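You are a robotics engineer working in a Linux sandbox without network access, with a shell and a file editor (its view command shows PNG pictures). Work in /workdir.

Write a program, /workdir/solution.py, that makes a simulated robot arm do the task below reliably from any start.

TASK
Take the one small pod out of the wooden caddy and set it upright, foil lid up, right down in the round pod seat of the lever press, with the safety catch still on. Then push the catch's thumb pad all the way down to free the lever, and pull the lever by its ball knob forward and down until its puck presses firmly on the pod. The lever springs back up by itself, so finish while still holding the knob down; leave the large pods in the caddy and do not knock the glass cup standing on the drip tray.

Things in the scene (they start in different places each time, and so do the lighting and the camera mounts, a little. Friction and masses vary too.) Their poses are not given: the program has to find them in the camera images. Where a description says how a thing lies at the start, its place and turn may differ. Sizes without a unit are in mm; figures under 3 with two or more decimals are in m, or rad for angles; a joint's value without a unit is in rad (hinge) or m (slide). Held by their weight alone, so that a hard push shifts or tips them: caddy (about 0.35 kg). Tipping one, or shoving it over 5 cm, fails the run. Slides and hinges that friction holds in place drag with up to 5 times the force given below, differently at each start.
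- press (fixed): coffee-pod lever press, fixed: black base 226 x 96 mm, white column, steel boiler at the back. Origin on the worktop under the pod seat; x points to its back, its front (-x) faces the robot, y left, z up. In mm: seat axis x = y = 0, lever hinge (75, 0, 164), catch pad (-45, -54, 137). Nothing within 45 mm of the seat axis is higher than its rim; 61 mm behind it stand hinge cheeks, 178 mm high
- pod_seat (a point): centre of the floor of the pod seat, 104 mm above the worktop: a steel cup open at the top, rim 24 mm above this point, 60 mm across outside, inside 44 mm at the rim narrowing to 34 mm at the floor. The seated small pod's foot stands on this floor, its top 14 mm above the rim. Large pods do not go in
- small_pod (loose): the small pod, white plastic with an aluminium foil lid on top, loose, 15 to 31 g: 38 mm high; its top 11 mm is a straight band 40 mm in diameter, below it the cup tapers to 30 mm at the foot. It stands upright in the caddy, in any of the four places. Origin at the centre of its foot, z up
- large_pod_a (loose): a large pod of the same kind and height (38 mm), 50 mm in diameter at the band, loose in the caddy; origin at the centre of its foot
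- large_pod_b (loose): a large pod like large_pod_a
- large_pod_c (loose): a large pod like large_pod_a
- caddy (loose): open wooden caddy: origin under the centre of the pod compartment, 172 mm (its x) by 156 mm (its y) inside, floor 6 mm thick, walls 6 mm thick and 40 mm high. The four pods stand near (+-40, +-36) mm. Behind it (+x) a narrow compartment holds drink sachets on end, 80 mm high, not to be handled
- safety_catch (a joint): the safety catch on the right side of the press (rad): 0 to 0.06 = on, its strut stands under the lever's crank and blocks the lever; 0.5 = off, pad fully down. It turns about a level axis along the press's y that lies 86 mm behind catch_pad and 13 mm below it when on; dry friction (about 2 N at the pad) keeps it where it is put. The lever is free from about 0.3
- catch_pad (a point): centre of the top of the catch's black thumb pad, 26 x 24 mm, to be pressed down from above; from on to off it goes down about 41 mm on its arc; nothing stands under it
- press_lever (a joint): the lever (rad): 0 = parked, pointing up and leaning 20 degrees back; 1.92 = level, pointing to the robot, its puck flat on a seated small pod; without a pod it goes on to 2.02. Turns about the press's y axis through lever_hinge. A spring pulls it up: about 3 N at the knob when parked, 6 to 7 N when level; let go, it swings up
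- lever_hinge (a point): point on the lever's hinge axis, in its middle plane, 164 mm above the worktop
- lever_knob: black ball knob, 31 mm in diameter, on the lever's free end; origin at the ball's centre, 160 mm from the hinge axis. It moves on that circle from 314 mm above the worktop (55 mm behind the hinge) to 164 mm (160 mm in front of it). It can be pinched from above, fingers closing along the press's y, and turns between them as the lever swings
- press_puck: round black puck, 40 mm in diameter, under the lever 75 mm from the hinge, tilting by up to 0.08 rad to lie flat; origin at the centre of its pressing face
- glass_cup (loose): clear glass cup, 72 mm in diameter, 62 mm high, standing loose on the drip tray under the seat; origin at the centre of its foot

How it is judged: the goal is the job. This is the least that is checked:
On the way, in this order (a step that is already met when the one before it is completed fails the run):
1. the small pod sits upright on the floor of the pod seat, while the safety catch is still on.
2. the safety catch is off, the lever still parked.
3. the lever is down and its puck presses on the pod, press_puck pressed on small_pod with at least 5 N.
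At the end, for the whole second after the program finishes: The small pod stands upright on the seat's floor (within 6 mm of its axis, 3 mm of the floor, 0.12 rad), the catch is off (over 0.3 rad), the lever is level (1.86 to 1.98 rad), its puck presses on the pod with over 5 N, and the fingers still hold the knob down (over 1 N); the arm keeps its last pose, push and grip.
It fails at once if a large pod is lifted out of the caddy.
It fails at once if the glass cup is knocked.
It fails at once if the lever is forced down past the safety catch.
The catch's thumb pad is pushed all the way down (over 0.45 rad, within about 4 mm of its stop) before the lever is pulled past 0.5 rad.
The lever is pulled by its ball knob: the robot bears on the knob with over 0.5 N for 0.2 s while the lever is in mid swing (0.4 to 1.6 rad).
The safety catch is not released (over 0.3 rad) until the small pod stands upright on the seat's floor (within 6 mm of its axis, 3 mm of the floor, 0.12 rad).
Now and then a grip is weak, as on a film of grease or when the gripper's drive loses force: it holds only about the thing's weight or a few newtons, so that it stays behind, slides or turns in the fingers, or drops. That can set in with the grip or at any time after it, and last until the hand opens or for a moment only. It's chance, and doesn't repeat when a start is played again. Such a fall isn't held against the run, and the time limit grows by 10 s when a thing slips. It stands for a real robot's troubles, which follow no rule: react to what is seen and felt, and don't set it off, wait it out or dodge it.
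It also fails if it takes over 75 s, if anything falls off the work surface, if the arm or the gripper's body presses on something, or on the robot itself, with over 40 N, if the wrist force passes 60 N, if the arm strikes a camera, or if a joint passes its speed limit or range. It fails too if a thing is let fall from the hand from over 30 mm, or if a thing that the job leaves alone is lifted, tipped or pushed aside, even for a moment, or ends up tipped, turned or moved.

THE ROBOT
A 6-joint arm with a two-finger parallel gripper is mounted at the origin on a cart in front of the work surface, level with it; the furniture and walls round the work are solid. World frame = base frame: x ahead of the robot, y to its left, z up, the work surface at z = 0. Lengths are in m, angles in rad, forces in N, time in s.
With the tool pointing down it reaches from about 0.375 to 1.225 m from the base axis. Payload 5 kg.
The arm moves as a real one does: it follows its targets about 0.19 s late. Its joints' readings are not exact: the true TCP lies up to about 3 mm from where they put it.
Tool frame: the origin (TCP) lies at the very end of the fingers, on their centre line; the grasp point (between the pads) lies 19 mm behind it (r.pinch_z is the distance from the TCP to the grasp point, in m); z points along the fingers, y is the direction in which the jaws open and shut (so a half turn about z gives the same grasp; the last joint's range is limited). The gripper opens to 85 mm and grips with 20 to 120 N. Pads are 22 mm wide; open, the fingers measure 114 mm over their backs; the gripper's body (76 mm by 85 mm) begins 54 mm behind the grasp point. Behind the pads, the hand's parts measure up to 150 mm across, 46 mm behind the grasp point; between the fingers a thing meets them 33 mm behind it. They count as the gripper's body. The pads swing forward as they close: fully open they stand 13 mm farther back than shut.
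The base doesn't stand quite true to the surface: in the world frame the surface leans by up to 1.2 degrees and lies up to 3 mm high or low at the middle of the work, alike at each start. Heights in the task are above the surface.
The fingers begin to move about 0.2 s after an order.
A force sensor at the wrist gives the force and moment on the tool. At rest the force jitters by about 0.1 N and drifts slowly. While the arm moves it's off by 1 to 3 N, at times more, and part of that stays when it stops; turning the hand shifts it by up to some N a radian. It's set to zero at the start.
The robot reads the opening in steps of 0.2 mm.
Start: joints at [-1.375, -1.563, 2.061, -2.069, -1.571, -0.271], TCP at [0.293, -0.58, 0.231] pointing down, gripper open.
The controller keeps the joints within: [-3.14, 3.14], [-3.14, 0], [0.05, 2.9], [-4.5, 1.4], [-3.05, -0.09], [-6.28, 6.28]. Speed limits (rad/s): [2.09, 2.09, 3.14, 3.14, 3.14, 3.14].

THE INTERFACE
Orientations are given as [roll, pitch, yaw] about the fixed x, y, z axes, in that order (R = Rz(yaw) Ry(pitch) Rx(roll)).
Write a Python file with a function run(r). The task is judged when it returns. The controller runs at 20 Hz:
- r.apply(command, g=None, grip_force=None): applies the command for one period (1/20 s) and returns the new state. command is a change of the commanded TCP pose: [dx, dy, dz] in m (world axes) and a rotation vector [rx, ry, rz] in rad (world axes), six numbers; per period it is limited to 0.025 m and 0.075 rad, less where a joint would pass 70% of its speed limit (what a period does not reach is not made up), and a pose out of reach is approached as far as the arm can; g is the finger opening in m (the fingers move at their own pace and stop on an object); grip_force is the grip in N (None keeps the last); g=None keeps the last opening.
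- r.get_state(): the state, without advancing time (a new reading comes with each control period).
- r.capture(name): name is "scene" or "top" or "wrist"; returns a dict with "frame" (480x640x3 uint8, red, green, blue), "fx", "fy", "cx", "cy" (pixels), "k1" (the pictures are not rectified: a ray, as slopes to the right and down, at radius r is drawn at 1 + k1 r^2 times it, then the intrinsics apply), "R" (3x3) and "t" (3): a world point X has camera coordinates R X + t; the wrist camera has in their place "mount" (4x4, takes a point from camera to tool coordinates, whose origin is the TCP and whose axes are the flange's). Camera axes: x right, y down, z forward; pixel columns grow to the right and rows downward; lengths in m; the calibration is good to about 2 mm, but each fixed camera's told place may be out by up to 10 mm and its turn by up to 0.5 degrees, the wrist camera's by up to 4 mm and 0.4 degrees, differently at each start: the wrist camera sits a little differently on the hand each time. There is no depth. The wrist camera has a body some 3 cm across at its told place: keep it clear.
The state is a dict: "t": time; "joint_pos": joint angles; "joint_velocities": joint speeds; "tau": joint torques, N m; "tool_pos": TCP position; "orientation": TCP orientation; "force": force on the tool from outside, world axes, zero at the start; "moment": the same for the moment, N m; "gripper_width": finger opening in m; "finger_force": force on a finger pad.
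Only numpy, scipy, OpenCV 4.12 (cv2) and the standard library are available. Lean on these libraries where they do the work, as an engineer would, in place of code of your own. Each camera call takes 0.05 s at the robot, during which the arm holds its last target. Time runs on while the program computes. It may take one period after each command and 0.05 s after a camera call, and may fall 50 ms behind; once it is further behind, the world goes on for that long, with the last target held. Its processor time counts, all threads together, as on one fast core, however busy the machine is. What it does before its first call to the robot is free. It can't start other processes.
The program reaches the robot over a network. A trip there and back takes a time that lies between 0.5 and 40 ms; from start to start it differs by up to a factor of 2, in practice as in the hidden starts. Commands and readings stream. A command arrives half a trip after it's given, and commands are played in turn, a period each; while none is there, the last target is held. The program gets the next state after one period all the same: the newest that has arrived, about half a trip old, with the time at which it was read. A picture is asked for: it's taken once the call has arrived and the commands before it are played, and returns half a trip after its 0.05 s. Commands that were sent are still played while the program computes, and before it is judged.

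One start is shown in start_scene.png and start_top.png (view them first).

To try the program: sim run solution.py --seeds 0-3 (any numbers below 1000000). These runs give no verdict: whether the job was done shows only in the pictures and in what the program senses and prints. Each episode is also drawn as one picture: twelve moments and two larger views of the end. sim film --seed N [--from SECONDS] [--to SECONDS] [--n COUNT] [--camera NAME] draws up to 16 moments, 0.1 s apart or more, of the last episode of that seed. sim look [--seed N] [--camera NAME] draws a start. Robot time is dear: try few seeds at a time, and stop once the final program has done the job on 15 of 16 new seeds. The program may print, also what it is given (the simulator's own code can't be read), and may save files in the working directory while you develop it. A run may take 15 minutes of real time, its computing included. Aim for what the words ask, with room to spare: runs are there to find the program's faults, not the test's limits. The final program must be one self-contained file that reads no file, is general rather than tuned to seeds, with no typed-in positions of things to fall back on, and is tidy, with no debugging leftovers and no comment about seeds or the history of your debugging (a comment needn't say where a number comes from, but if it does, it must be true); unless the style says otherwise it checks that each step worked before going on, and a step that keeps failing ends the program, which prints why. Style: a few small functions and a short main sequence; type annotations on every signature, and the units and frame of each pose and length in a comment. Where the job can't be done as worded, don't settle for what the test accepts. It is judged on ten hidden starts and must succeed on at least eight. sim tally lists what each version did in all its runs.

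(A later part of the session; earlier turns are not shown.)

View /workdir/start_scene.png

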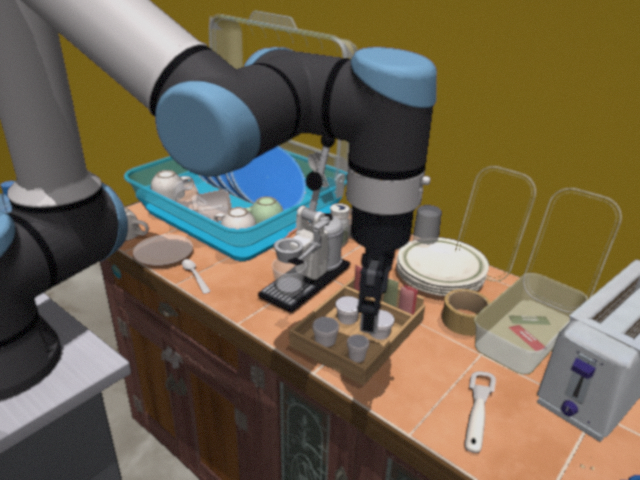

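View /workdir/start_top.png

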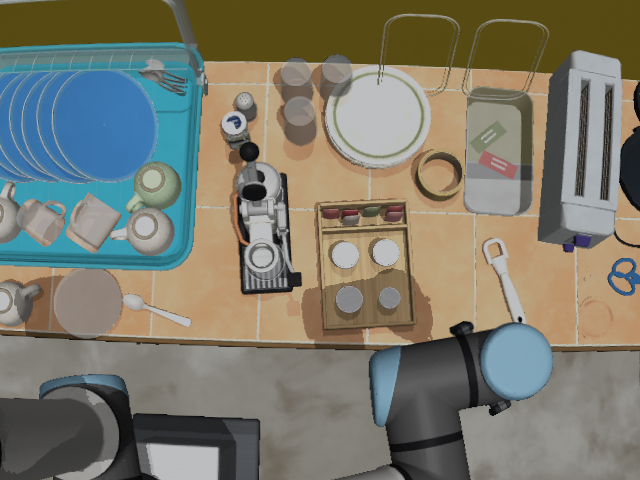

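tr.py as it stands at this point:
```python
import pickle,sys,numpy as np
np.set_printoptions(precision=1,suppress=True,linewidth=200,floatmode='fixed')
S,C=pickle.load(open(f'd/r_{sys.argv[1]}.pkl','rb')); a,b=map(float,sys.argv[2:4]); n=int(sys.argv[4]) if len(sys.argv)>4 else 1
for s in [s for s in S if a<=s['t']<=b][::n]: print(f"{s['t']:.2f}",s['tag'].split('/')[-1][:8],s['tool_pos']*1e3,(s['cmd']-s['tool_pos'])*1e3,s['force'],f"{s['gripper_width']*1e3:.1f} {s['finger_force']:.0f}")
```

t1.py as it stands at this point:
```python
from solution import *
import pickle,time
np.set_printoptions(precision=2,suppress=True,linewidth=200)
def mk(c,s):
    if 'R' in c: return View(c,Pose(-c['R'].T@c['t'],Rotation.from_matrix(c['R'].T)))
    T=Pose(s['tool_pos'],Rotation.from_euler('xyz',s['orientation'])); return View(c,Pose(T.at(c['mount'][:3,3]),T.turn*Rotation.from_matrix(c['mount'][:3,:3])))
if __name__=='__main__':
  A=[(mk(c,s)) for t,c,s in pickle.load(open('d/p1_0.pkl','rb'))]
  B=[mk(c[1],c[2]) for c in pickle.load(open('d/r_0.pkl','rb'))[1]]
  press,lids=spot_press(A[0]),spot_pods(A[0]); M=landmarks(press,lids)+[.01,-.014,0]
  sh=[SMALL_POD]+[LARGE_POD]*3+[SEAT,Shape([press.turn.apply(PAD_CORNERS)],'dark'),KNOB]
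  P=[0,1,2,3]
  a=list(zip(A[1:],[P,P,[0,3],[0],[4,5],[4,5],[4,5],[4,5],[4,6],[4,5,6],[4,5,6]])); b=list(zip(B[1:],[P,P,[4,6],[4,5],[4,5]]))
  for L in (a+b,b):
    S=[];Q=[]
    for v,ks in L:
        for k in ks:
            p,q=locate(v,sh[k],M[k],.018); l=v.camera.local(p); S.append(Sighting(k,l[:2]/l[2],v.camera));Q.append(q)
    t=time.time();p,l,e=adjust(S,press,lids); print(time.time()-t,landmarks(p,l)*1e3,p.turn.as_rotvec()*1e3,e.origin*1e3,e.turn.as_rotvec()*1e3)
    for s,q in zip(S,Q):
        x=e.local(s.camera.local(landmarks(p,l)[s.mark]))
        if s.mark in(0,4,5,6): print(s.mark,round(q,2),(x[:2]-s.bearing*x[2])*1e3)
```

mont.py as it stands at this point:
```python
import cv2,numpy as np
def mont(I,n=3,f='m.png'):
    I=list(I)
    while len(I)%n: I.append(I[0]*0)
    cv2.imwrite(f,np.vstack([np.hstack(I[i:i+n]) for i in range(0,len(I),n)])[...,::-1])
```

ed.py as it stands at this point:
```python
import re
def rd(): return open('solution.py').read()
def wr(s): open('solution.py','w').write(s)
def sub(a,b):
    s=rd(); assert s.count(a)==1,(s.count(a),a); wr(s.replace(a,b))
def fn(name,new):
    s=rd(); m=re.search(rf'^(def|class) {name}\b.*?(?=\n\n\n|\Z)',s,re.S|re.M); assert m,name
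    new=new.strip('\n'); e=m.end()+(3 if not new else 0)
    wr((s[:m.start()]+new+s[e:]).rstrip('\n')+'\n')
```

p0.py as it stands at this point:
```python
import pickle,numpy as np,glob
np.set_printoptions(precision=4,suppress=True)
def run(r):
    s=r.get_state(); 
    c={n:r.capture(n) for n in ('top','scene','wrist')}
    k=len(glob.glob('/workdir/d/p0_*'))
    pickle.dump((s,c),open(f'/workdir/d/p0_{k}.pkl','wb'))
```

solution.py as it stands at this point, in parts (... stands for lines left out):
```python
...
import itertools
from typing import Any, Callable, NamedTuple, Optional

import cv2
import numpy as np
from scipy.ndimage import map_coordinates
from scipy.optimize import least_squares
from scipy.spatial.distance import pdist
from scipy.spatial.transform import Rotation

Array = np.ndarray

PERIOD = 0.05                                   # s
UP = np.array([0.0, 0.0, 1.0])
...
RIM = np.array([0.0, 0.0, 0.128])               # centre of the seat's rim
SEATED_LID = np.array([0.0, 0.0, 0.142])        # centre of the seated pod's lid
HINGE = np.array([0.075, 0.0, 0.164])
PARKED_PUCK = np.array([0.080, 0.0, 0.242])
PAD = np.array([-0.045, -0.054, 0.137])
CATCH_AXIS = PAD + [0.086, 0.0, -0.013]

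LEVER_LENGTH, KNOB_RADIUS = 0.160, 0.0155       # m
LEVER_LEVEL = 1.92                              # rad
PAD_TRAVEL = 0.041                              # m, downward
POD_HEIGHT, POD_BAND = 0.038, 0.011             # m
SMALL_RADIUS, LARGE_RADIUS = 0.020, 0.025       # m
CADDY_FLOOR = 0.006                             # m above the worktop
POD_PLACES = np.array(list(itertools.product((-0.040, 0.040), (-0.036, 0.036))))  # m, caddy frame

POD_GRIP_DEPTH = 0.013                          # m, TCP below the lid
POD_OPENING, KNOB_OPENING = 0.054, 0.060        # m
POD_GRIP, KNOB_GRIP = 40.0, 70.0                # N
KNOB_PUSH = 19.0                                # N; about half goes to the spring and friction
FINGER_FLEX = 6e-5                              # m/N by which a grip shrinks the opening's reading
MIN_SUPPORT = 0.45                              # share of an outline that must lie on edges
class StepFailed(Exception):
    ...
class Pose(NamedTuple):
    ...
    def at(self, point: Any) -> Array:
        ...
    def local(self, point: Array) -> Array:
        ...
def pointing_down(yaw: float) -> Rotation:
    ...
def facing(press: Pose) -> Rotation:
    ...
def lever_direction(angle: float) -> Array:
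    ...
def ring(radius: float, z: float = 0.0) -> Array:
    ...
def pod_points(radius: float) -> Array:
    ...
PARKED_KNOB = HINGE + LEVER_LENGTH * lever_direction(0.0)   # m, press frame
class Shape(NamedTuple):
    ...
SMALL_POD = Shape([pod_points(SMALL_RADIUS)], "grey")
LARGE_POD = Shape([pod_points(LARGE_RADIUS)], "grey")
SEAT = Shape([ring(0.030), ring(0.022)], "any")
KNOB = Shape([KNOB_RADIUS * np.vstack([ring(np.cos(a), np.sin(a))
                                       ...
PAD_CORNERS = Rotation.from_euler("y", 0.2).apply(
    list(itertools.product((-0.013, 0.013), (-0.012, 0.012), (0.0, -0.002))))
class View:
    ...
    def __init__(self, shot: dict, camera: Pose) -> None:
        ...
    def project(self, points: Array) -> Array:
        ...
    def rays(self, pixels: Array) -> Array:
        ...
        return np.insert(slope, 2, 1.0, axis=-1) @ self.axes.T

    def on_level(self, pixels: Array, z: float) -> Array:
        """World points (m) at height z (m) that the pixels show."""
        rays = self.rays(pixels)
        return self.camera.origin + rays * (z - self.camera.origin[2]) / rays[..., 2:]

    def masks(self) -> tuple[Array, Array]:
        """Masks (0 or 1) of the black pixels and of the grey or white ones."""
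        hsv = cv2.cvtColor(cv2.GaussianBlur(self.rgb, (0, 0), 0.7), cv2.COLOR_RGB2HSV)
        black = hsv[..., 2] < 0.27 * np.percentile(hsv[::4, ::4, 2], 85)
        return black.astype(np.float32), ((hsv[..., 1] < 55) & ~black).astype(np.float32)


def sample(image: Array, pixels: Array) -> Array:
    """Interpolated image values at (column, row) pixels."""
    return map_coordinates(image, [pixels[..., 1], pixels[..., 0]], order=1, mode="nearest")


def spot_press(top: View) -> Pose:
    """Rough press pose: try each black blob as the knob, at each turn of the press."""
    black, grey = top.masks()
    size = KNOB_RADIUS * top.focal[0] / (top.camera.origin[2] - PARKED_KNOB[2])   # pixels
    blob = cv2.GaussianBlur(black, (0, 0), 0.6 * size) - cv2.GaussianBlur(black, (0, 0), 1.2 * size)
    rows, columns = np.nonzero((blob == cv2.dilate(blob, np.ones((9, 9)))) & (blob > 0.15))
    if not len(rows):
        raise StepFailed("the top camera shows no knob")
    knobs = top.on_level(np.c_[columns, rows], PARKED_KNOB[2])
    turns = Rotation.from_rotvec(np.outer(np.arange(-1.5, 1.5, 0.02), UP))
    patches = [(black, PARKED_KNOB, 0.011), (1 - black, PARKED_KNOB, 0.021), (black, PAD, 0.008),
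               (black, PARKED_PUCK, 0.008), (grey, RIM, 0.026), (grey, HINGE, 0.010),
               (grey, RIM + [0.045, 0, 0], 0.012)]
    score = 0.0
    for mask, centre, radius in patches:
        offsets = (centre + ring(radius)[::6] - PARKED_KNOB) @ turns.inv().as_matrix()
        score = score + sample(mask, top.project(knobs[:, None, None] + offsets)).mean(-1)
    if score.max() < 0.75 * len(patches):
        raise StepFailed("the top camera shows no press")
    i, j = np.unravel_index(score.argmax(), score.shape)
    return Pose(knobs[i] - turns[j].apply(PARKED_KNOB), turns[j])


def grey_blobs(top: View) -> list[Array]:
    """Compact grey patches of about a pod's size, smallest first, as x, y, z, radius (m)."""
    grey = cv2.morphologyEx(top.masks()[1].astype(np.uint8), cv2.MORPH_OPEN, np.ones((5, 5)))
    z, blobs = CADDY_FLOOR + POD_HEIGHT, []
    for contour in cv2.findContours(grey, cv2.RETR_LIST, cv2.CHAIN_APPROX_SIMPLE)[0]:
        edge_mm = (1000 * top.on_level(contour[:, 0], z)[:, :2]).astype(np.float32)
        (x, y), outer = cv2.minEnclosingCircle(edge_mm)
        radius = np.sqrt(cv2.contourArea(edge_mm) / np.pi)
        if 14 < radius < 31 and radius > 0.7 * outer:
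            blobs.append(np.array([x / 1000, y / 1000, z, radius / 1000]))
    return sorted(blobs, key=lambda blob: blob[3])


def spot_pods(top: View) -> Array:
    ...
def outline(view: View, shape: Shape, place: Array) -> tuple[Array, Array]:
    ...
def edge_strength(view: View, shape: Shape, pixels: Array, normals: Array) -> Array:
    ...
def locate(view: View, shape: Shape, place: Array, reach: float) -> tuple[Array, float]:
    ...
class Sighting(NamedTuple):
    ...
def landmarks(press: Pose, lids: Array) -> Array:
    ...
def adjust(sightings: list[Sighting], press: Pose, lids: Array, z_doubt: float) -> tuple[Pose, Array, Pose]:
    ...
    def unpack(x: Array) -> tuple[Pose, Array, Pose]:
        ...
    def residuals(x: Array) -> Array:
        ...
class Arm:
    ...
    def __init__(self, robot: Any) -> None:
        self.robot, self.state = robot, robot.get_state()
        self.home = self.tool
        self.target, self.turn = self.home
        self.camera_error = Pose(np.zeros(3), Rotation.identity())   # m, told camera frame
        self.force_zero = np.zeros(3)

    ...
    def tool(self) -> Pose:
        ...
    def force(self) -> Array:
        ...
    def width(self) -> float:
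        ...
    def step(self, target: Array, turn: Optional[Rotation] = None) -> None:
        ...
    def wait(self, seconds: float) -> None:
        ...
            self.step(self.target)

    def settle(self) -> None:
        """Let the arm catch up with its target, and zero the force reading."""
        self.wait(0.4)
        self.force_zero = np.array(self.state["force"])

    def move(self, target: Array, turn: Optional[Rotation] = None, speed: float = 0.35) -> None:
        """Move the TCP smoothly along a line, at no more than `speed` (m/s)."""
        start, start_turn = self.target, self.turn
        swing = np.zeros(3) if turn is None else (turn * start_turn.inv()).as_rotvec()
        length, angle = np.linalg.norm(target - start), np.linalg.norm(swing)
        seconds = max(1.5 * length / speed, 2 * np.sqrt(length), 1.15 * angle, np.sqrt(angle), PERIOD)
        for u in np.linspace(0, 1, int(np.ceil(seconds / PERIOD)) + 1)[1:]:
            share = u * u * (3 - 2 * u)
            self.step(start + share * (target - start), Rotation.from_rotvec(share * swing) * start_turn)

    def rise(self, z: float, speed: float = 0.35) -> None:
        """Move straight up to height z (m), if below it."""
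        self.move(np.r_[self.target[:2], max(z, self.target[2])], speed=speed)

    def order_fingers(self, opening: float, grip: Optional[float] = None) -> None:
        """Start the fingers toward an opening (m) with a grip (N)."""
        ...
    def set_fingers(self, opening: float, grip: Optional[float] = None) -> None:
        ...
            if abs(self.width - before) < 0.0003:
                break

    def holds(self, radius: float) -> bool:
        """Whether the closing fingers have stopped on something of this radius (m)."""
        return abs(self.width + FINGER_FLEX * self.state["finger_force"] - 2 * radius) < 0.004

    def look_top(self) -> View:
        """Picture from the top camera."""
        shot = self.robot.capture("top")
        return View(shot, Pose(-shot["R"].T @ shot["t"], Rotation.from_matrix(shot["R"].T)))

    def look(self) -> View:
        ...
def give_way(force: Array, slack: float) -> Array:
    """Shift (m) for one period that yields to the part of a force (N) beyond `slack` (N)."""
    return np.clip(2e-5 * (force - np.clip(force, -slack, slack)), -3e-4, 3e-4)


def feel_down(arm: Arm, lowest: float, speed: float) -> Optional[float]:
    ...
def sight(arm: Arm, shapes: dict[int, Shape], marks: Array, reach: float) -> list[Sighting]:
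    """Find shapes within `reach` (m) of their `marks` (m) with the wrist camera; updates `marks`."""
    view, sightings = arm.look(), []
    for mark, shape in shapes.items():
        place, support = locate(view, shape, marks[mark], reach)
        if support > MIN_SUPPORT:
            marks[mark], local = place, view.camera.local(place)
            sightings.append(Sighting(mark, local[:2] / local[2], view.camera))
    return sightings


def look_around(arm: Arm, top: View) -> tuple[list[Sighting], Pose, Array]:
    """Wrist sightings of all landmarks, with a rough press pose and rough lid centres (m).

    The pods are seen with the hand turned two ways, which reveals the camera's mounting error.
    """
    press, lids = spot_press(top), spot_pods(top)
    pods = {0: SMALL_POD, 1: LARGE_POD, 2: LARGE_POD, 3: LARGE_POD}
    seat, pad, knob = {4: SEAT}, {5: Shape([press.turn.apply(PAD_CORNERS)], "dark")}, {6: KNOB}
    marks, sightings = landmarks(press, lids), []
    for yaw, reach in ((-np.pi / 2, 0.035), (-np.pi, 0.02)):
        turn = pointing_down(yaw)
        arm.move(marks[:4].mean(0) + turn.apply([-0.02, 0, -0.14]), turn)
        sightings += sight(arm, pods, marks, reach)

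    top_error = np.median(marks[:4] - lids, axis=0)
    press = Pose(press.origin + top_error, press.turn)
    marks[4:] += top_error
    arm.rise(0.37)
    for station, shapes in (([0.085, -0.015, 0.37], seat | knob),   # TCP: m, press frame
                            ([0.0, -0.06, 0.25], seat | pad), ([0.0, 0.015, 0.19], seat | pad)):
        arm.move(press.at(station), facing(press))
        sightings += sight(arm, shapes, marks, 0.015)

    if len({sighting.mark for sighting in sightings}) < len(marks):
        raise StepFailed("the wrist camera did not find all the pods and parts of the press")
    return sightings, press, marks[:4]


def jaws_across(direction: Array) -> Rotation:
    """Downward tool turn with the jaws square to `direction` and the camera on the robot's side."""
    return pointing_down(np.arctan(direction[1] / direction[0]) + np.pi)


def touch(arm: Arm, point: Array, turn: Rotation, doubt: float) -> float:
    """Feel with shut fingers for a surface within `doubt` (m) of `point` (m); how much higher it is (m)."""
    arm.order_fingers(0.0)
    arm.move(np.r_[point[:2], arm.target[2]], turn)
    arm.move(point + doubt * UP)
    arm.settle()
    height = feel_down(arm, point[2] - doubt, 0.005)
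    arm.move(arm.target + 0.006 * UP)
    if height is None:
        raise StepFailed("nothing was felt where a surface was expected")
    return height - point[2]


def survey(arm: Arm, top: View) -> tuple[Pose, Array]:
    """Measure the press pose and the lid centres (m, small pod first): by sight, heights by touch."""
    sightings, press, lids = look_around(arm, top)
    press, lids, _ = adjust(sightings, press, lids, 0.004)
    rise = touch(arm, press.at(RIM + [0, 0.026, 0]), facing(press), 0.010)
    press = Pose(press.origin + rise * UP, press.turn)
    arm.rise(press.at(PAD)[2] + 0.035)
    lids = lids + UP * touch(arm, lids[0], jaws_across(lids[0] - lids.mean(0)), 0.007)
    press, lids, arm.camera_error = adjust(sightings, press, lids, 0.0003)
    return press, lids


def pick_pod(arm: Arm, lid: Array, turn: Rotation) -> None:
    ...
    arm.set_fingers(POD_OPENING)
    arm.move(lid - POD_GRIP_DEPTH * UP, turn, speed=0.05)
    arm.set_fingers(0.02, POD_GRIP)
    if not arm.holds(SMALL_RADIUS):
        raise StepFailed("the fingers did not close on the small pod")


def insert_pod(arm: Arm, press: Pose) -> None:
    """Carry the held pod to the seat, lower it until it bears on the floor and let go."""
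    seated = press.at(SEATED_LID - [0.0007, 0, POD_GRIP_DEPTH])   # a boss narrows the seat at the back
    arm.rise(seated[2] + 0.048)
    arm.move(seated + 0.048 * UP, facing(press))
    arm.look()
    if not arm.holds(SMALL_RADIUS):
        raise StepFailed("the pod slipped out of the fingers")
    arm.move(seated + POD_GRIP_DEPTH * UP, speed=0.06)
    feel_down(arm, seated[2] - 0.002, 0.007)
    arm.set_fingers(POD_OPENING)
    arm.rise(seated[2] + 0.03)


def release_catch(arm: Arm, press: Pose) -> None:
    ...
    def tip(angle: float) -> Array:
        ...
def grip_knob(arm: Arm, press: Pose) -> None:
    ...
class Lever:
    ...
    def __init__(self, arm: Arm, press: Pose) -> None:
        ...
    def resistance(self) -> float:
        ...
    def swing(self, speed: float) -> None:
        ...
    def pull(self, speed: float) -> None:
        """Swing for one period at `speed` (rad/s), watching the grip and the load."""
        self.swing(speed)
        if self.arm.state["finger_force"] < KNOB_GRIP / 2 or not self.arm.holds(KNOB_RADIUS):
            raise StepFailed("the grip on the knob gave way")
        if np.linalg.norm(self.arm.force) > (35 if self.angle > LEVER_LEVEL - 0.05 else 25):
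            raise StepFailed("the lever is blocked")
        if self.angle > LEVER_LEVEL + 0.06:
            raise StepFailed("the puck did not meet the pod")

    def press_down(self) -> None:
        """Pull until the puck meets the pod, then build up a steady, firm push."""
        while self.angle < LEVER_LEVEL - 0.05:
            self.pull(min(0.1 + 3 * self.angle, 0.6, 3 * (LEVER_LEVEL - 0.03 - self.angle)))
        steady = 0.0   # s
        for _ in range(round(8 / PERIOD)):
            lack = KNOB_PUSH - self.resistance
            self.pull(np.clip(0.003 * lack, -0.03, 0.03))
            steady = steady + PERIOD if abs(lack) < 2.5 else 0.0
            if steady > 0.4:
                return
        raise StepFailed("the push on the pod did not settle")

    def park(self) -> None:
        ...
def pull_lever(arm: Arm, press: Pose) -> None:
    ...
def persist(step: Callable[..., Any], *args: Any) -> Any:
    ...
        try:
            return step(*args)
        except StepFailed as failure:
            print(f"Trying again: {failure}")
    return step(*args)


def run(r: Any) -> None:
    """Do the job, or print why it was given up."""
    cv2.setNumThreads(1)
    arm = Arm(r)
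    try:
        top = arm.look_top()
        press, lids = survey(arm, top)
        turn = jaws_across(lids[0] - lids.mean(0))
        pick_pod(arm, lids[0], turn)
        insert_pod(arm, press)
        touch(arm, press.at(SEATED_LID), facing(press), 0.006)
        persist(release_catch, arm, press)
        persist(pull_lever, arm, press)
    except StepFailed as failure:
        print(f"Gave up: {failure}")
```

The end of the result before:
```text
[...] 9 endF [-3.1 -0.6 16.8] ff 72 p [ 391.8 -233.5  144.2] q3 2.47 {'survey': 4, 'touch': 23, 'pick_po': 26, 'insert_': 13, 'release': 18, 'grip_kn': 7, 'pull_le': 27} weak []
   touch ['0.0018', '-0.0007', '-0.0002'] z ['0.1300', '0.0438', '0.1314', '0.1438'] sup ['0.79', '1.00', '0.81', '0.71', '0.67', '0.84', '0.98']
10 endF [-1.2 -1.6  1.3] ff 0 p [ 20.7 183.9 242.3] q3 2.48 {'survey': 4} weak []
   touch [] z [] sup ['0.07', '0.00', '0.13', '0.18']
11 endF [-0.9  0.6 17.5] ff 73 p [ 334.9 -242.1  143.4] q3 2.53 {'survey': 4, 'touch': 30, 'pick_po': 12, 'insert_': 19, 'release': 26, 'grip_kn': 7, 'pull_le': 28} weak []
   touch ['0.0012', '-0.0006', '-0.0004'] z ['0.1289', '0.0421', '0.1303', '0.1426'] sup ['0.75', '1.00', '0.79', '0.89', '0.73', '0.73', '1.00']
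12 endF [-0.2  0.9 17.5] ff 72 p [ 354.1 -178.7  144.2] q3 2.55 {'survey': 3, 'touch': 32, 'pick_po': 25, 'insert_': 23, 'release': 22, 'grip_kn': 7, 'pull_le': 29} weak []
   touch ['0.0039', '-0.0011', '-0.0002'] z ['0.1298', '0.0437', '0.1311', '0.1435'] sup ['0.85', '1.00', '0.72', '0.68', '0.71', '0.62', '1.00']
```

```bash
cd /workdir; python3 tr.py 7 0 30 | awk '{print}' | python3 -c "
import sys,re
L=sys.stdin.readlines()
hot={j for i,l in enumerate(L) if float(re.findall(r'\[(.*?)\]',l)[2].split()[2])>4 for j in range(i-2,i+1)}
print(''.join(L[i] for i in sorted(hot)))"; python3 tr.py 7 43 47 3; python3 -c "
from t1 import *
from mont import *
I=[]
for k in (5,10,8):
    c=pickle.load(open(f'd/r_{k}.pkl','rb'))[1][0]; v=mk(c[1],c[2]); b,g=v.masks()
    I+=[v.rgb,(np.dstack([b,g,g])*255).astype(np.uint8)]
mont(I,2)"
```

View /workdir/m.png

```text
12.00 feel_dow [ 461.2 -152.9  130.7] [-0.0 -0.0 -1.1] [-0.5 -0.8 -0.1] 0.0 0
12.05 feel_dow [ 461.2 -152.9  130.4] [-0.0 -0.0 -1.1] [-0.5 -0.7  0.1] 0.0 0
12.10 feel_dow [ 461.2 -153.0  130.2] [-0.0  0.0 -1.2] [-5.9  2.5 10.9] 0.0 6
12.15 feel_dow [ 461.2 -153.0  130.2] [-0.1  0.1  0.4] [-11.4   5.9  20.4] 0.0 10
12.20 touch [ 461.3 -153.1  130.1] [-0.1  0.1  1.4] [-15.4   8.4  27.1] 0.0 14
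12.25 touch [ 461.3 -153.0  130.2] [-0.1  0.1  3.3] [-10.6   5.6  17.5] 0.0 9
16.75 feel_dow [ 481.4 -394.4   44.3] [ 0.0 -0.0 -1.1] [-0.0 -0.6 -0.3] 0.0 0
16.80 feel_dow [ 481.4 -394.4   44.0] [ 0.0 -0.0 -1.1] [-0.0 -0.3  2.1] 0.0 1
16.85 feel_dow [ 481.5 -394.5   43.9] [-0.1  0.1 -1.2] [-1.0  0.4  7.3] 0.0 4
16.90 feel_dow [ 481.6 -394.7   43.8] [-0.2  0.3  0.4] [-1.5  1.0 10.8] 0.0 5
16.95 touch [ 481.7 -394.9   43.8] [-0.3  0.4  1.3] [-1.8  1.6 13.2] 0.0 7
17.00 touch [ 481.7 -394.9   43.9] [-0.3  0.5  3.3] [-1.0 -0.1  7.2] 0.0 4
18.80 pick_pod [ 481.8 -394.0   31.3] [ 0.0 -0.0 -0.4] [ 0.1 -0.6 -0.0] 47.0 0
18.85 pick_pod [ 481.8 -394.0   31.2] [ 0.0 -0.0 -0.2] [-1.0  0.6  3.7] 39.6 5
18.90 pick_pod [ 482.0 -394.4   31.4] [-0.2  0.3 -0.5] [-1.4  0.6  8.4] 38.0 39
18.95 pick_pod [ 482.1 -394.4   31.4] [-0.2  0.4 -0.5] [-1.9  1.2 10.4] 38.0 39
19.00 pick_pod [ 482.1 -394.4   31.4] [-0.3  0.4 -0.5] [-1.9  1.1 10.4] 38.0 39
19.05 insert_p [ 482.1 -394.4   31.4] [-0.3  0.4  1.2] [-2.1  1.3 10.6] 38.0 39
19.10 insert_p [ 482.1 -394.4   31.4] [-0.3  0.4  5.8] [-1.1  0.5  9.1] 38.0 39
24.20 feel_dow [ 457.3 -178.5  132.3] [ 0.0 -0.0 -1.5] [-0.3 -1.1  0.1] 37.8 40
24.25 feel_dow [ 457.3 -178.5  131.9] [ 0.0 -0.0 -1.5] [-0.5 -0.8  0.6] 37.8 40
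24.30 feel_dow [ 457.4 -178.6  131.7] [-0.1  0.1 -1.7] [-0.6  0.4  7.4] 37.8 41
24.35 feel_dow [ 457.6 -178.7  131.6] [-0.3  0.2  0.4] [-1.6  0.1 11.9] 37.8 41
24.40 insert_p [ 457.8 -178.9  131.6] [-0.5  0.4  0.4] [-1.9  0.3 13.9] 37.8 41
24.45 insert_p [ 457.9 -179.0  131.7] [-0.5  0.5  0.4] [-1.5 -0.6  9.0] 37.8 41
24.50 insert_p [ 457.7 -178.9  131.8] [-0.4  0.4  0.2] [-0.6 -1.6  4.3] 37.8 40
27.45 feel_dow [ 458.0 -178.5  144.2] [ 0.0 -0.0 -1.1] [-0.5 -0.8 -0.1] 0.0 0
27.50 feel_dow [ 458.0 -178.5  144.0] [-0.0  0.0 -1.1] [-1.2  0.0  3.7] 0.0 2
27.55 feel_dow [ 458.1 -178.6  143.9] [-0.2  0.1  0.4] [-1.3 -0.2  6.7] 0.0 3
27.60 touch [ 458.3 -178.7  143.9] [-0.3  0.2  1.3] [-1.8 -0.1  8.9] 0.0 4
27.65 touch [ 458.3 -178.7  144.0] [-0.3  0.3  3.3] [-0.9 -0.9  4.3] -0.0 2
29.45 release_ [ 399.9 -227.1  139.2] [-0.6  0.0 -5.6] [-0.4 -0.2  0.7] 0.0 0
29.50 release_ [ 399.8 -227.1  137.9] [-0.5  0.0 -5.7] [-0.2 -0.4  0.5] 0.0 0
29.55 release_ [ 399.7 -227.2  136.8] [-0.6  0.1 -5.9] [-1.8  0.3  7.1] 0.0 3
29.60 release_ [ 399.6 -227.3  135.6] [-0.5  0.2 -6.0] [-3.4  0.6  7.7] 0.0 3
29.65 release_ [ 399.5 -227.3  134.3] [-0.5  0.2 -6.0] [-3.8  0.6  7.1] 0.0 3
29.70 release_ [ 399.4 -227.3  133.0] [-0.4  0.2 -6.0] [-3.3  1.2  7.0] 0.0 3
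29.75 release_ [ 399.3 -227.3  131.7] [-0.3  0.1 -6.0] [-3.2  1.1  6.7] 0.0 3
29.80 release_ [ 399.3 -227.2  130.4] [-0.2  0.1 -6.0] [-3.8  1.3  6.6] 0.0 3
29.85 release_ [ 399.2 -227.2  129.1] [-0.1  0.1 -6.0] [-3.8  1.2  6.5] 0.0 3
29.90 release_ [ 399.2 -227.2  127.8] [ 0.0  0.1 -6.0] [-3.7  1.4  6.1] 0.0 3
29.95 release_ [ 399.1 -227.2  126.4] [ 0.1  0.0 -5.9] [-4.0  1.7  7.3] 0.0 3
30.00 release_ [ 399.2 -227.2  125.1] [ 0.2  0.0 -5.9] [-3.8  1.9  6.9] 0.0 3

43.04 pull_lev [ 373.6 -173.9  146.0] [-0.5  0.3 -1.7] [0.6 2.3 9.2] 26.5 72
43.19 pull_lev [ 373.6 -173.8  145.3] [-0.5  0.3 -1.7] [0.9 2.2 9.4] 26.5 72
43.34 pull_lev [ 373.7 -174.0  144.8] [-0.5  0.5 -1.6] [-5.4  6.2 20.1] 26.5 73
43.49 pull_lev [ 373.7 -174.0  144.5] [-0.7  0.9 -1.0] [-8.5  8.0 26.0] 26.5 74
43.64 pull_lev [ 373.7 -173.9  144.6] [-1.0  1.1 -0.6] [-6.7  5.5 23.1] 26.5 74
43.79 pull_lev [ 373.6 -173.7  144.9] [-0.9  1.0 -0.9] [-0.2  0.8 15.7] 26.5 73
43.94 pull_lev [ 373.5 -173.6  145.1] [-0.9  0.9 -1.5] [ 3.2 -2.2 10.9] 26.5 72
44.09 pull_lev [ 373.5 -173.6  145.0] [-0.8  0.9 -1.9] [ 1.7 -1.4 13.9] 26.5 73
44.24 pull_lev [ 373.6 -173.7  144.6] [-0.9  1.0 -1.8] [-2.4  1.1 20.5] 26.5 73
44.39 pull_lev [ 373.6 -173.8  144.5] [-0.9  1.0 -1.4] [-5.0  3.0 25.2] 26.5 74
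44.54 pull_lev [ 373.6 -173.8  144.5] [-1.0  1.1 -1.0] [-4.4  2.7 23.8] 26.5 74
44.69 pull_lev [ 373.6 -173.7  144.7] [-0.9  1.0 -1.0] [-1.3  0.2 18.4] 26.5 73
44.84 pull_lev [ 373.5 -173.7  144.9] [-0.9  1.0 -1.3] [ 1.1 -1.7 14.4] 26.5 73
44.99 pull_lev [ 373.5 -173.7  144.9] [-0.9  1.0 -1.7] [ 0.8 -1.6 15.1] 26.5 73
45.14 pull_lev [ 373.6 -173.7  144.7] [-0.9  1.0 -1.7] [-1.2 -0.3 18.9] 26.5 73
45.29 pull_lev [ 373.6 -173.7  144.6] [-0.9  1.1 -1.5] [-3.0  1.3 22.2] 26.5 73
45.44 pull_lev [ 373.6 -173.7  144.6] [-0.9  1.1 -1.2] [-3.3  1.2 22.4] 26.5 73
45.59 pull_lev [ 373.6 -173.7  144.7] [-0.9  1.0 -1.2] [-1.9  0.1 19.9] 26.5 73
45.74 pull_lev [ 373.6 -173.7  144.8] [-0.9  1.0 -1.3] [-0.5 -0.6 17.4] 26.5 73
45.89 pull_lev [ 373.6 -173.7  144.8] [-0.9  1.0 -1.5] [-0.1 -0.9 16.9] 26.5 73
```

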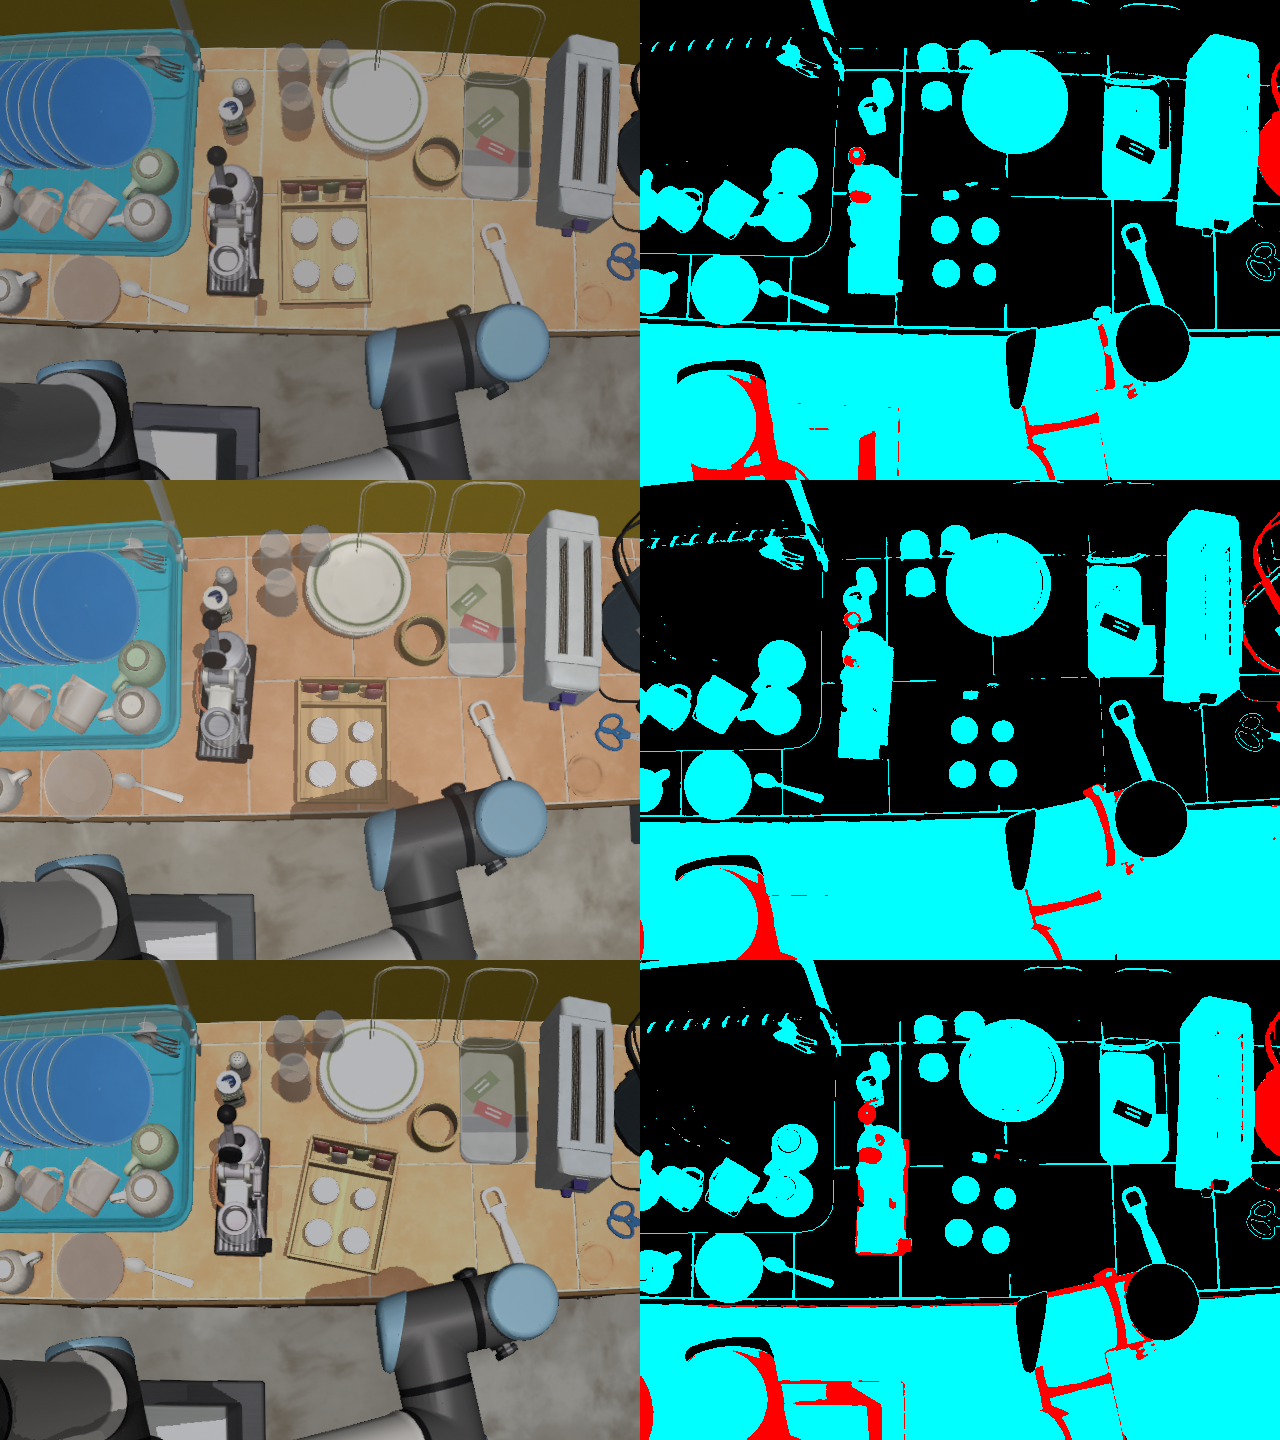

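```bash
cd /workdir; cat > e5.py <<'E'
from ed import *
s=rd(); a=s.index('    def masks(self)'); b=s.index('\n\ndef sample')
wr(s[:a]+'''    def colourless(self) -> Array:
        """Mask (0 or 1) of the black, grey and white pixels."""
        rgb = cv2.GaussianBlur(self.rgb, (0, 0), 0.7)
        _, saturation, value = cv2.split(cv2.cvtColor(rgb.astype(np.float32), cv2.COLOR_RGB2HSV))
        return (saturation * value < 0.18 * value + 6).astype(np.float32)
'''+s[b:])
sub('top.masks()[1]','top.colourless()')
fn('spot_press','''
def spot_press(top: View) -> Pose:
    """Rough press pose: try each dark blob in reach as the knob, at each turn of the press."""
    size = KNOB_RADIUS * top.focal[0] / (top.camera.origin[2] - PARKED_KNOB[2])   # pixels
    near, wide, surround = (cv2.GaussianBlur(top.darkness, (0, 0), k * size) for k in (0.6, 1.2, 3))
    blob = near - wide
    rows, columns = np.nonzero((blob == cv2.dilate(blob, np.ones((9, 9)))) & (blob > 0.05))
    knobs = top.on_level(np.c_[columns, rows], PARKED_KNOB[2])
    knobs = knobs[np.hypot(knobs[:, 0], knobs[:, 1]) > MIN_REACH]
    turns = Rotation.from_rotvec(np.outer(np.arange(-1.5, 1.5, 0.02), UP))

    plain = top.colourless()
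    dark = np.clip((top.darkness - surround) / 0.35, 0, 1)
    black, light = plain * dark, plain * (1 - dark)
    beside_base = np.array([[x, y, 0] for x in (-0.08, 0.0, 0.06, 0.12) for y in (-0.075, 0.085)])
    patches = [(black, PARKED_KNOB + ring(0.011)[::6]), (1 - black, PARKED_KNOB + ring(0.021)[::6]),
               (black, PAD + ring(0.010)[::6]), (black, PARKED_PUCK + ring(0.008)[::6]),
               (light, RIM + ring(0.026)[::6]), (light, RIM + [0.045, 0, 0] + ring(0.012)[::6]),
               (1 - plain, beside_base)]   # what is expected at which points (m, press frame)
    score = np.mean([sample(image, top.project(
        knobs[:, None, None] + (points - PARKED_KNOB) @ turns.inv().as_matrix())).mean(-1)
        for image, points in patches], axis=0)
    if score.max(initial=0) < 0.7:
        raise StepFailed("the top camera shows no press")
    i, j = np.unravel_index(score.argmax(), score.shape)
    return Pose(knobs[i] - turns[j].apply(PARKED_KNOB), turns[j])
''')
sub('''UP = np''','''MIN_REACH = 0.375                               # m from the base axis
TRIES = 4                                       # per step
UP = np''')
sub('''            sightings.append(Sighting(mark, local[:2] / local[2], view.camera))
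''','''            sightings.append(Sighting(mark, local[:2] / local[2], view.camera))
    if not sightings:
        raise StepFailed("the wrist camera does not confirm what the top camera showed")
''')
sub('''    def move(self, target: Array, turn: Optional[Rotation] = None, speed: float = 0.35) -> None:
        """Move the TCP smoothly along a line, at no more than `speed` (m/s)."""''','''    def move(self, target: Array, turn: Optional[Rotation] = None, speed: float = 0.35,
             until: Optional[Callable[[], bool]] = None) -> None:
        """Move the TCP smoothly along a line at up to `speed` (m/s), stopping early on `until`."""''')
sub('''Rotation.from_rotvec(share * swing) * start_turn)
''','''Rotation.from_rotvec(share * swing) * start_turn)
            if until is not None and until():
                break
''')
sub('''    def rise(self, z: float, speed: float = 0.35) -> None:''','''    def rise(self, z: float) -> None:''')
sub('''max(z, self.target[2])], speed=speed)''','''max(z, self.target[2])])''')
sub('''    def look_top(''','''    def grips(self, radius: float, grip: float) -> bool:
        """Whether the fingers hold something of this radius (m) with a fair part of `grip` (N)."""
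        return self.holds(radius) and self.state["finger_force"] > grip / 2

    def look_top(''')
sub('''if self.arm.state["finger_force"] < KNOB_GRIP / 2 or not self.arm.holds(KNOB_RADIUS):''','''if not self.arm.grips(KNOB_RADIUS, KNOB_GRIP):''')
sub('2e-5 * (force','1.2e-5 * (force')
sub('''        while self.angle < LEVER_LEVEL - 0.05:
            self.pull(min(0.1 + 3 * self.angle, 0.6, 3 * (LEVER_LEVEL - 0.03 - self.angle)))
''','''        while self.angle < LEVER_LEVEL - 0.025:
            self.pull(min(0.1 + 3 * self.angle, 0.6, 3 * (LEVER_LEVEL - 0.01 - self.angle)))
        spring = self.resistance
        while self.resistance < min(spring + 4, KNOB_PUSH):
            self.pull(0.02)
''')
sub('np.clip(0.003 * lack, -0.03, 0.03)','0.0004 * lack')
sub('abs(lack) < 2.5','abs(lack) < 3')
sub('steady > 0.4','steady > 0.3')
sub('height = feel_down(arm, point[2] - doubt, 0.005)','height = feel_down(arm, point[2] - min(doubt, 0.008), 0.0035)')
sub('''    """Feel with shut fingers for a surface within `doubt` (m) of `point` (m); how much higher it is (m)."""''',
'''    """Feel with shut fingers for a surface, from `doubt` (m) above `point` (m) downward.

    Returns how much higher than the point it lies (m).
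    """''')
fn('jaws_across','''
def roomiest_turn(lid: Array, lids: Array) -> Rotation:
    """Tool turn that keeps the open fingers round `lid` (m) farthest from walls and large pods.

    The caddy's pose follows from `lids` (m), where the four pods stood at the start.
    """
    centre, sides, degrees = cv2.minAreaRect(lids[:, :2].astype(np.float32))
    caddy = Pose(np.r_[centre, 0], Rotation.from_euler("z", degrees + 90 * (sides[0] < sides[1]), degrees=True))
    tips = np.array(list(itertools.product((-0.011, 0, 0.011), (-0.036, 0.036), (0,))))   # m, tool frame

    def room(turn: Rotation) -> float:
        points = lid + turn.apply(tips)
        return min((CADDY_INSIDE / 2 - np.abs(caddy.local(points)[:, :2])).min(),
                   cdist(points, lids[1:]).min() - LARGE_RADIUS)

    turn = max(map(pointing_down, np.pi + np.linspace(-np.pi / 2, np.pi / 2, 37)), key=room)
    if room(turn) < 0:
        raise StepFailed("there is no room for the fingers round the small pod")
    return turn
''')
sub('import pdist','import cdist, pdist')
sub('POD_PLACES =','CADDY_INSIDE = np.array([0.172, 0.156])         # m, caddy frame\nPOD_PLACES =')
sub('jaws_across(lids[0] - lids.mean(0)), 0.007)','roomiest_turn(lids[0], lids), 0.006)')
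fn('pick_pod','''
def set_down(arm: Arm, place: Array) -> bool:
    """Lower the held pod until it bears, the TCP being due at `place` (m) then, and let go.

    Returns whether the pod was still in the fingers when it came to bear there.
    """
    arm.settle()
    arm.move(place + (POD_GRIP_DEPTH + 0.002) * UP, speed=0.06,
             until=lambda: arm.force[2] > 5 or not arm.holds(SMALL_RADIUS))
    height = feel_down(arm, place[2] - 0.002, 0.007) if arm.holds(SMALL_RADIUS) else None
    placed = height is not None and height < place[2] + POD_GRIP_DEPTH and arm.holds(SMALL_RADIUS)
    arm.set_fingers(POD_OPENING)
    arm.rise(place[2] + 0.045)
    return placed


def pick_pod(arm: Arm, lid: Array, turn: Rotation, height: float) -> None:
    """Grip the pod under the hand, its lid centre at `lid` (m), and lift the TCP to `height` (m)."""
    place = lid - POD_GRIP_DEPTH * UP
    arm.move(lid + 0.008 * UP, turn)
    arm.set_fingers(POD_OPENING)
    arm.move(place, speed=0.04, until=lambda: arm.force[2] > 8)
    if arm.force[2] > 8:
        arm.rise(lid[2] + 0.01)
        raise StepFailed("the fingers met something on their way round the pod")
    arm.wait(0.15)
    arm.set_fingers(0.02, POD_GRIP)
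    if not arm.grips(SMALL_RADIUS, POD_GRIP):
        raise StepFailed("the fingers got no firm grip on the small pod")
    arm.move(np.r_[place[:2], height], until=lambda: not arm.grips(SMALL_RADIUS, POD_GRIP))
    if not arm.grips(SMALL_RADIUS, POD_GRIP):
        set_down(arm, place)
        raise StepFailed("the grip on the pod gave way as it was lifted")


def find_pod(arm: Arm, lid: Array) -> Array:
    """Look again for the small pod near `lid` (m); the centre of its lid (m) if it stands upright."""
    arm.set_fingers(POD_OPENING)
    arm.rise(lid[2] + 0.13)
    arm.move(lid + arm.turn.apply([-0.03, -0.01, -0.13]))
    found, support = locate(arm.look(), SMALL_POD, lid, 0.04)
    if support < 0.7:
        raise StepFailed("the small pod is neither in the seat nor upright near its place in the caddy")
    return found
''')
fn('insert_pod','''
def check_seated(arm: Arm, press: Pose, doubt: float) -> None:
    """Pat the pod down, starting `doubt` (m) above it, until its lid is at the seated height."""
    for _ in range(TRIES):
        excess = touch(arm, press.at(SEATED_LID), facing(press), doubt)
        if abs(excess) < 0.0015:
            return
        doubt = abs(excess) + 0.003
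    raise StepFailed("the pod does not stand on the seat's floor")


def load_pod(arm: Arm, press: Pose, lids: Array) -> None:
    """Move the small pod from the caddy into the seat, going back for it if it is lost."""
    place = press.at(SEATED_LID - [0.0007, 0, POD_GRIP_DEPTH])   # a boss narrows the seat at the back
    above, lid = place + 0.048 * UP, lids[0]
    for attempt in range(TRIES):
        if attempt:
            lid = find_pod(arm, lid)
        turn = roomiest_turn(lid, lids)
        try:
            pick_pod(arm, lid, turn, above[2])
            arm.move(above, facing(press))
            check_seated(arm, press, 0.006 if set_down(arm, place) else 0.022)
            return
        except StepFailed as failure:
            print(f"Mishap: {failure}")
    raise StepFailed("the small pod could not be seated")
''')
fn('persist','''
def persist(step: Callable[[Arm, Pose], None], arm: Arm, press: Pose) -> None:
    """Do a step at the press, trying again if it fails."""
    for _ in range(TRIES - 1):
        try:
            return step(arm, press)
        except StepFailed as failure:
            print(f"Mishap: {failure}")
    return step(arm, press)
''')
fn('run','''
def run(r: Any) -> None:
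    """Do the job, or print why it was given up."""
    cv2.setNumThreads(1)
    arm = Arm(r)
    try:
        press, lids = survey(arm)
        load_pod(arm, press, lids)
        persist(release_catch, arm, press)
        persist(pull_lever, arm, press)
        print("Done: pod seated, catch off, lever held down on the pod.")
    except StepFailed as failure:
        print(f"Gave up: {failure}")
''')
sub('def survey(arm: Arm, top: View)','def survey(arm: Arm)'); sub('look_around(arm, top)','look_around(arm, arm.look_top())')
sub('''        self.home = self.tool
        self.target, self.turn = self.home''','''        self.target, self.turn = self.tool''')
E
python3 e5.py; cat > t4.py <<'E'
from t1 import *
import solution,glob,inspect
src=inspect.getsource(spot_press).replace('    if score.max(','    print(np.sort(score.max(1))[::-1][:3],len(knobs),end=" ")\n    if score.max(')
exec(src)
V=[mk(pickle.load(open(f'd/p0_{k}.pkl','rb'))[1]['top'],0) for k in range(6)]+[mk(*pickle.load(open(f'd/r_{k}.pkl','rb'))[1][0][1:3]) for k in range(5,len(glob.glob('d/r_*.pkl')))]
for v in V:
    t=time.time();p=spot_press(v);l=spot_pods(v);print(p.origin*1e3,p.turn.as_rotvec()[2].round(2),np.array([b[3]*1e3 for b in grey_blobs(v) if np.abs(l-b[:3]).sum(1).min()<1e-6]),roomiest_turn(l[0],l).as_euler('xyz')[2].round(2),np.arctan2(*(l[0]-l.mean(0))[1::-1]).round(2),round(time.time()-t,2))
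E
python3 t4.py
```

```text
[0.96 0.67 0.65] 82 [ 452.48 -181.48    0.  ] 0.18 [18.83 23.88 23.89 23.91] 1.92 -2.75 0.17
[1.   0.7  0.64] 96 [ 459.15 -195.72    0.  ] -0.14 [18.96 24.38 24.55 24.59] -2.27 2.42 0.18
[0.94 0.68 0.66] 80 [ 407.3  -218.71    0.  ] 0.08 [19.59 24.43 24.45 24.69] 1.92 0.4 0.16
[0.95 0.7  0.68] 84 [ 477.37 -192.97    0.  ] -0.08 [19.31 24.25 24.31 24.57] -2.44 -0.98 0.16
[0.95 0.67 0.67] 93 [ 494.07 -176.03    0.  ] -0.16 [19.66 24.2  24.33 24.49] -2.44 0.46 0.17
[0.97 0.71 0.66] 77 [ 451.66 -187.83    0.  ] -0.02 [19.96 24.57 24.82 24.9 ] 2.27 -2.41 0.16
[0.97 0.71 0.66] 77 [ 451.66 -187.83    0.  ] -0.02 [19.96 24.57 24.82 24.9 ] 2.27 -2.41 0.15
[0.98 0.67 0.67] 89 [ 449.58 -190.48    0.  ] 0.12 [19.45 24.21 24.28 24.29] -1.92 -0.44 0.19
[0.96 0.74 0.7 ] 97 [ 457.74 -178.33    0.  ] -0.08 [19.55 24.27 24.27 24.43] -2.18 0.77 0.19
[0.95 0.7  0.68] 84 [ 477.37 -192.97    0.  ] -0.08 [19.31 24.25 24.31 24.57] -2.44 -0.98 0.16
[0.95 0.65 0.64] 91 [ 487.64 -218.58    0.  ] 0.12 [19.23 24.06 24.19 24.37] -2.09 -0.61 0.17
[0.98 0.71 0.69] 80 [ 495.59 -177.88    0.  ] -0.14 [19.14 23.98 24.14 24.18] -2.36 -0.79 0.15
[0.93 0.7  0.69] 94 [ 416.76 -243.24    0.  ] -0.1 [19.59 24.3  24.42 24.53] -2.44 -2.64 0.18
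[0.97 0.73 0.69] 92 [ 424.44 -189.51    0.  ] -0.16 [19.1  24.22 24.23 24.43] 1.66 2.37 0.17
```

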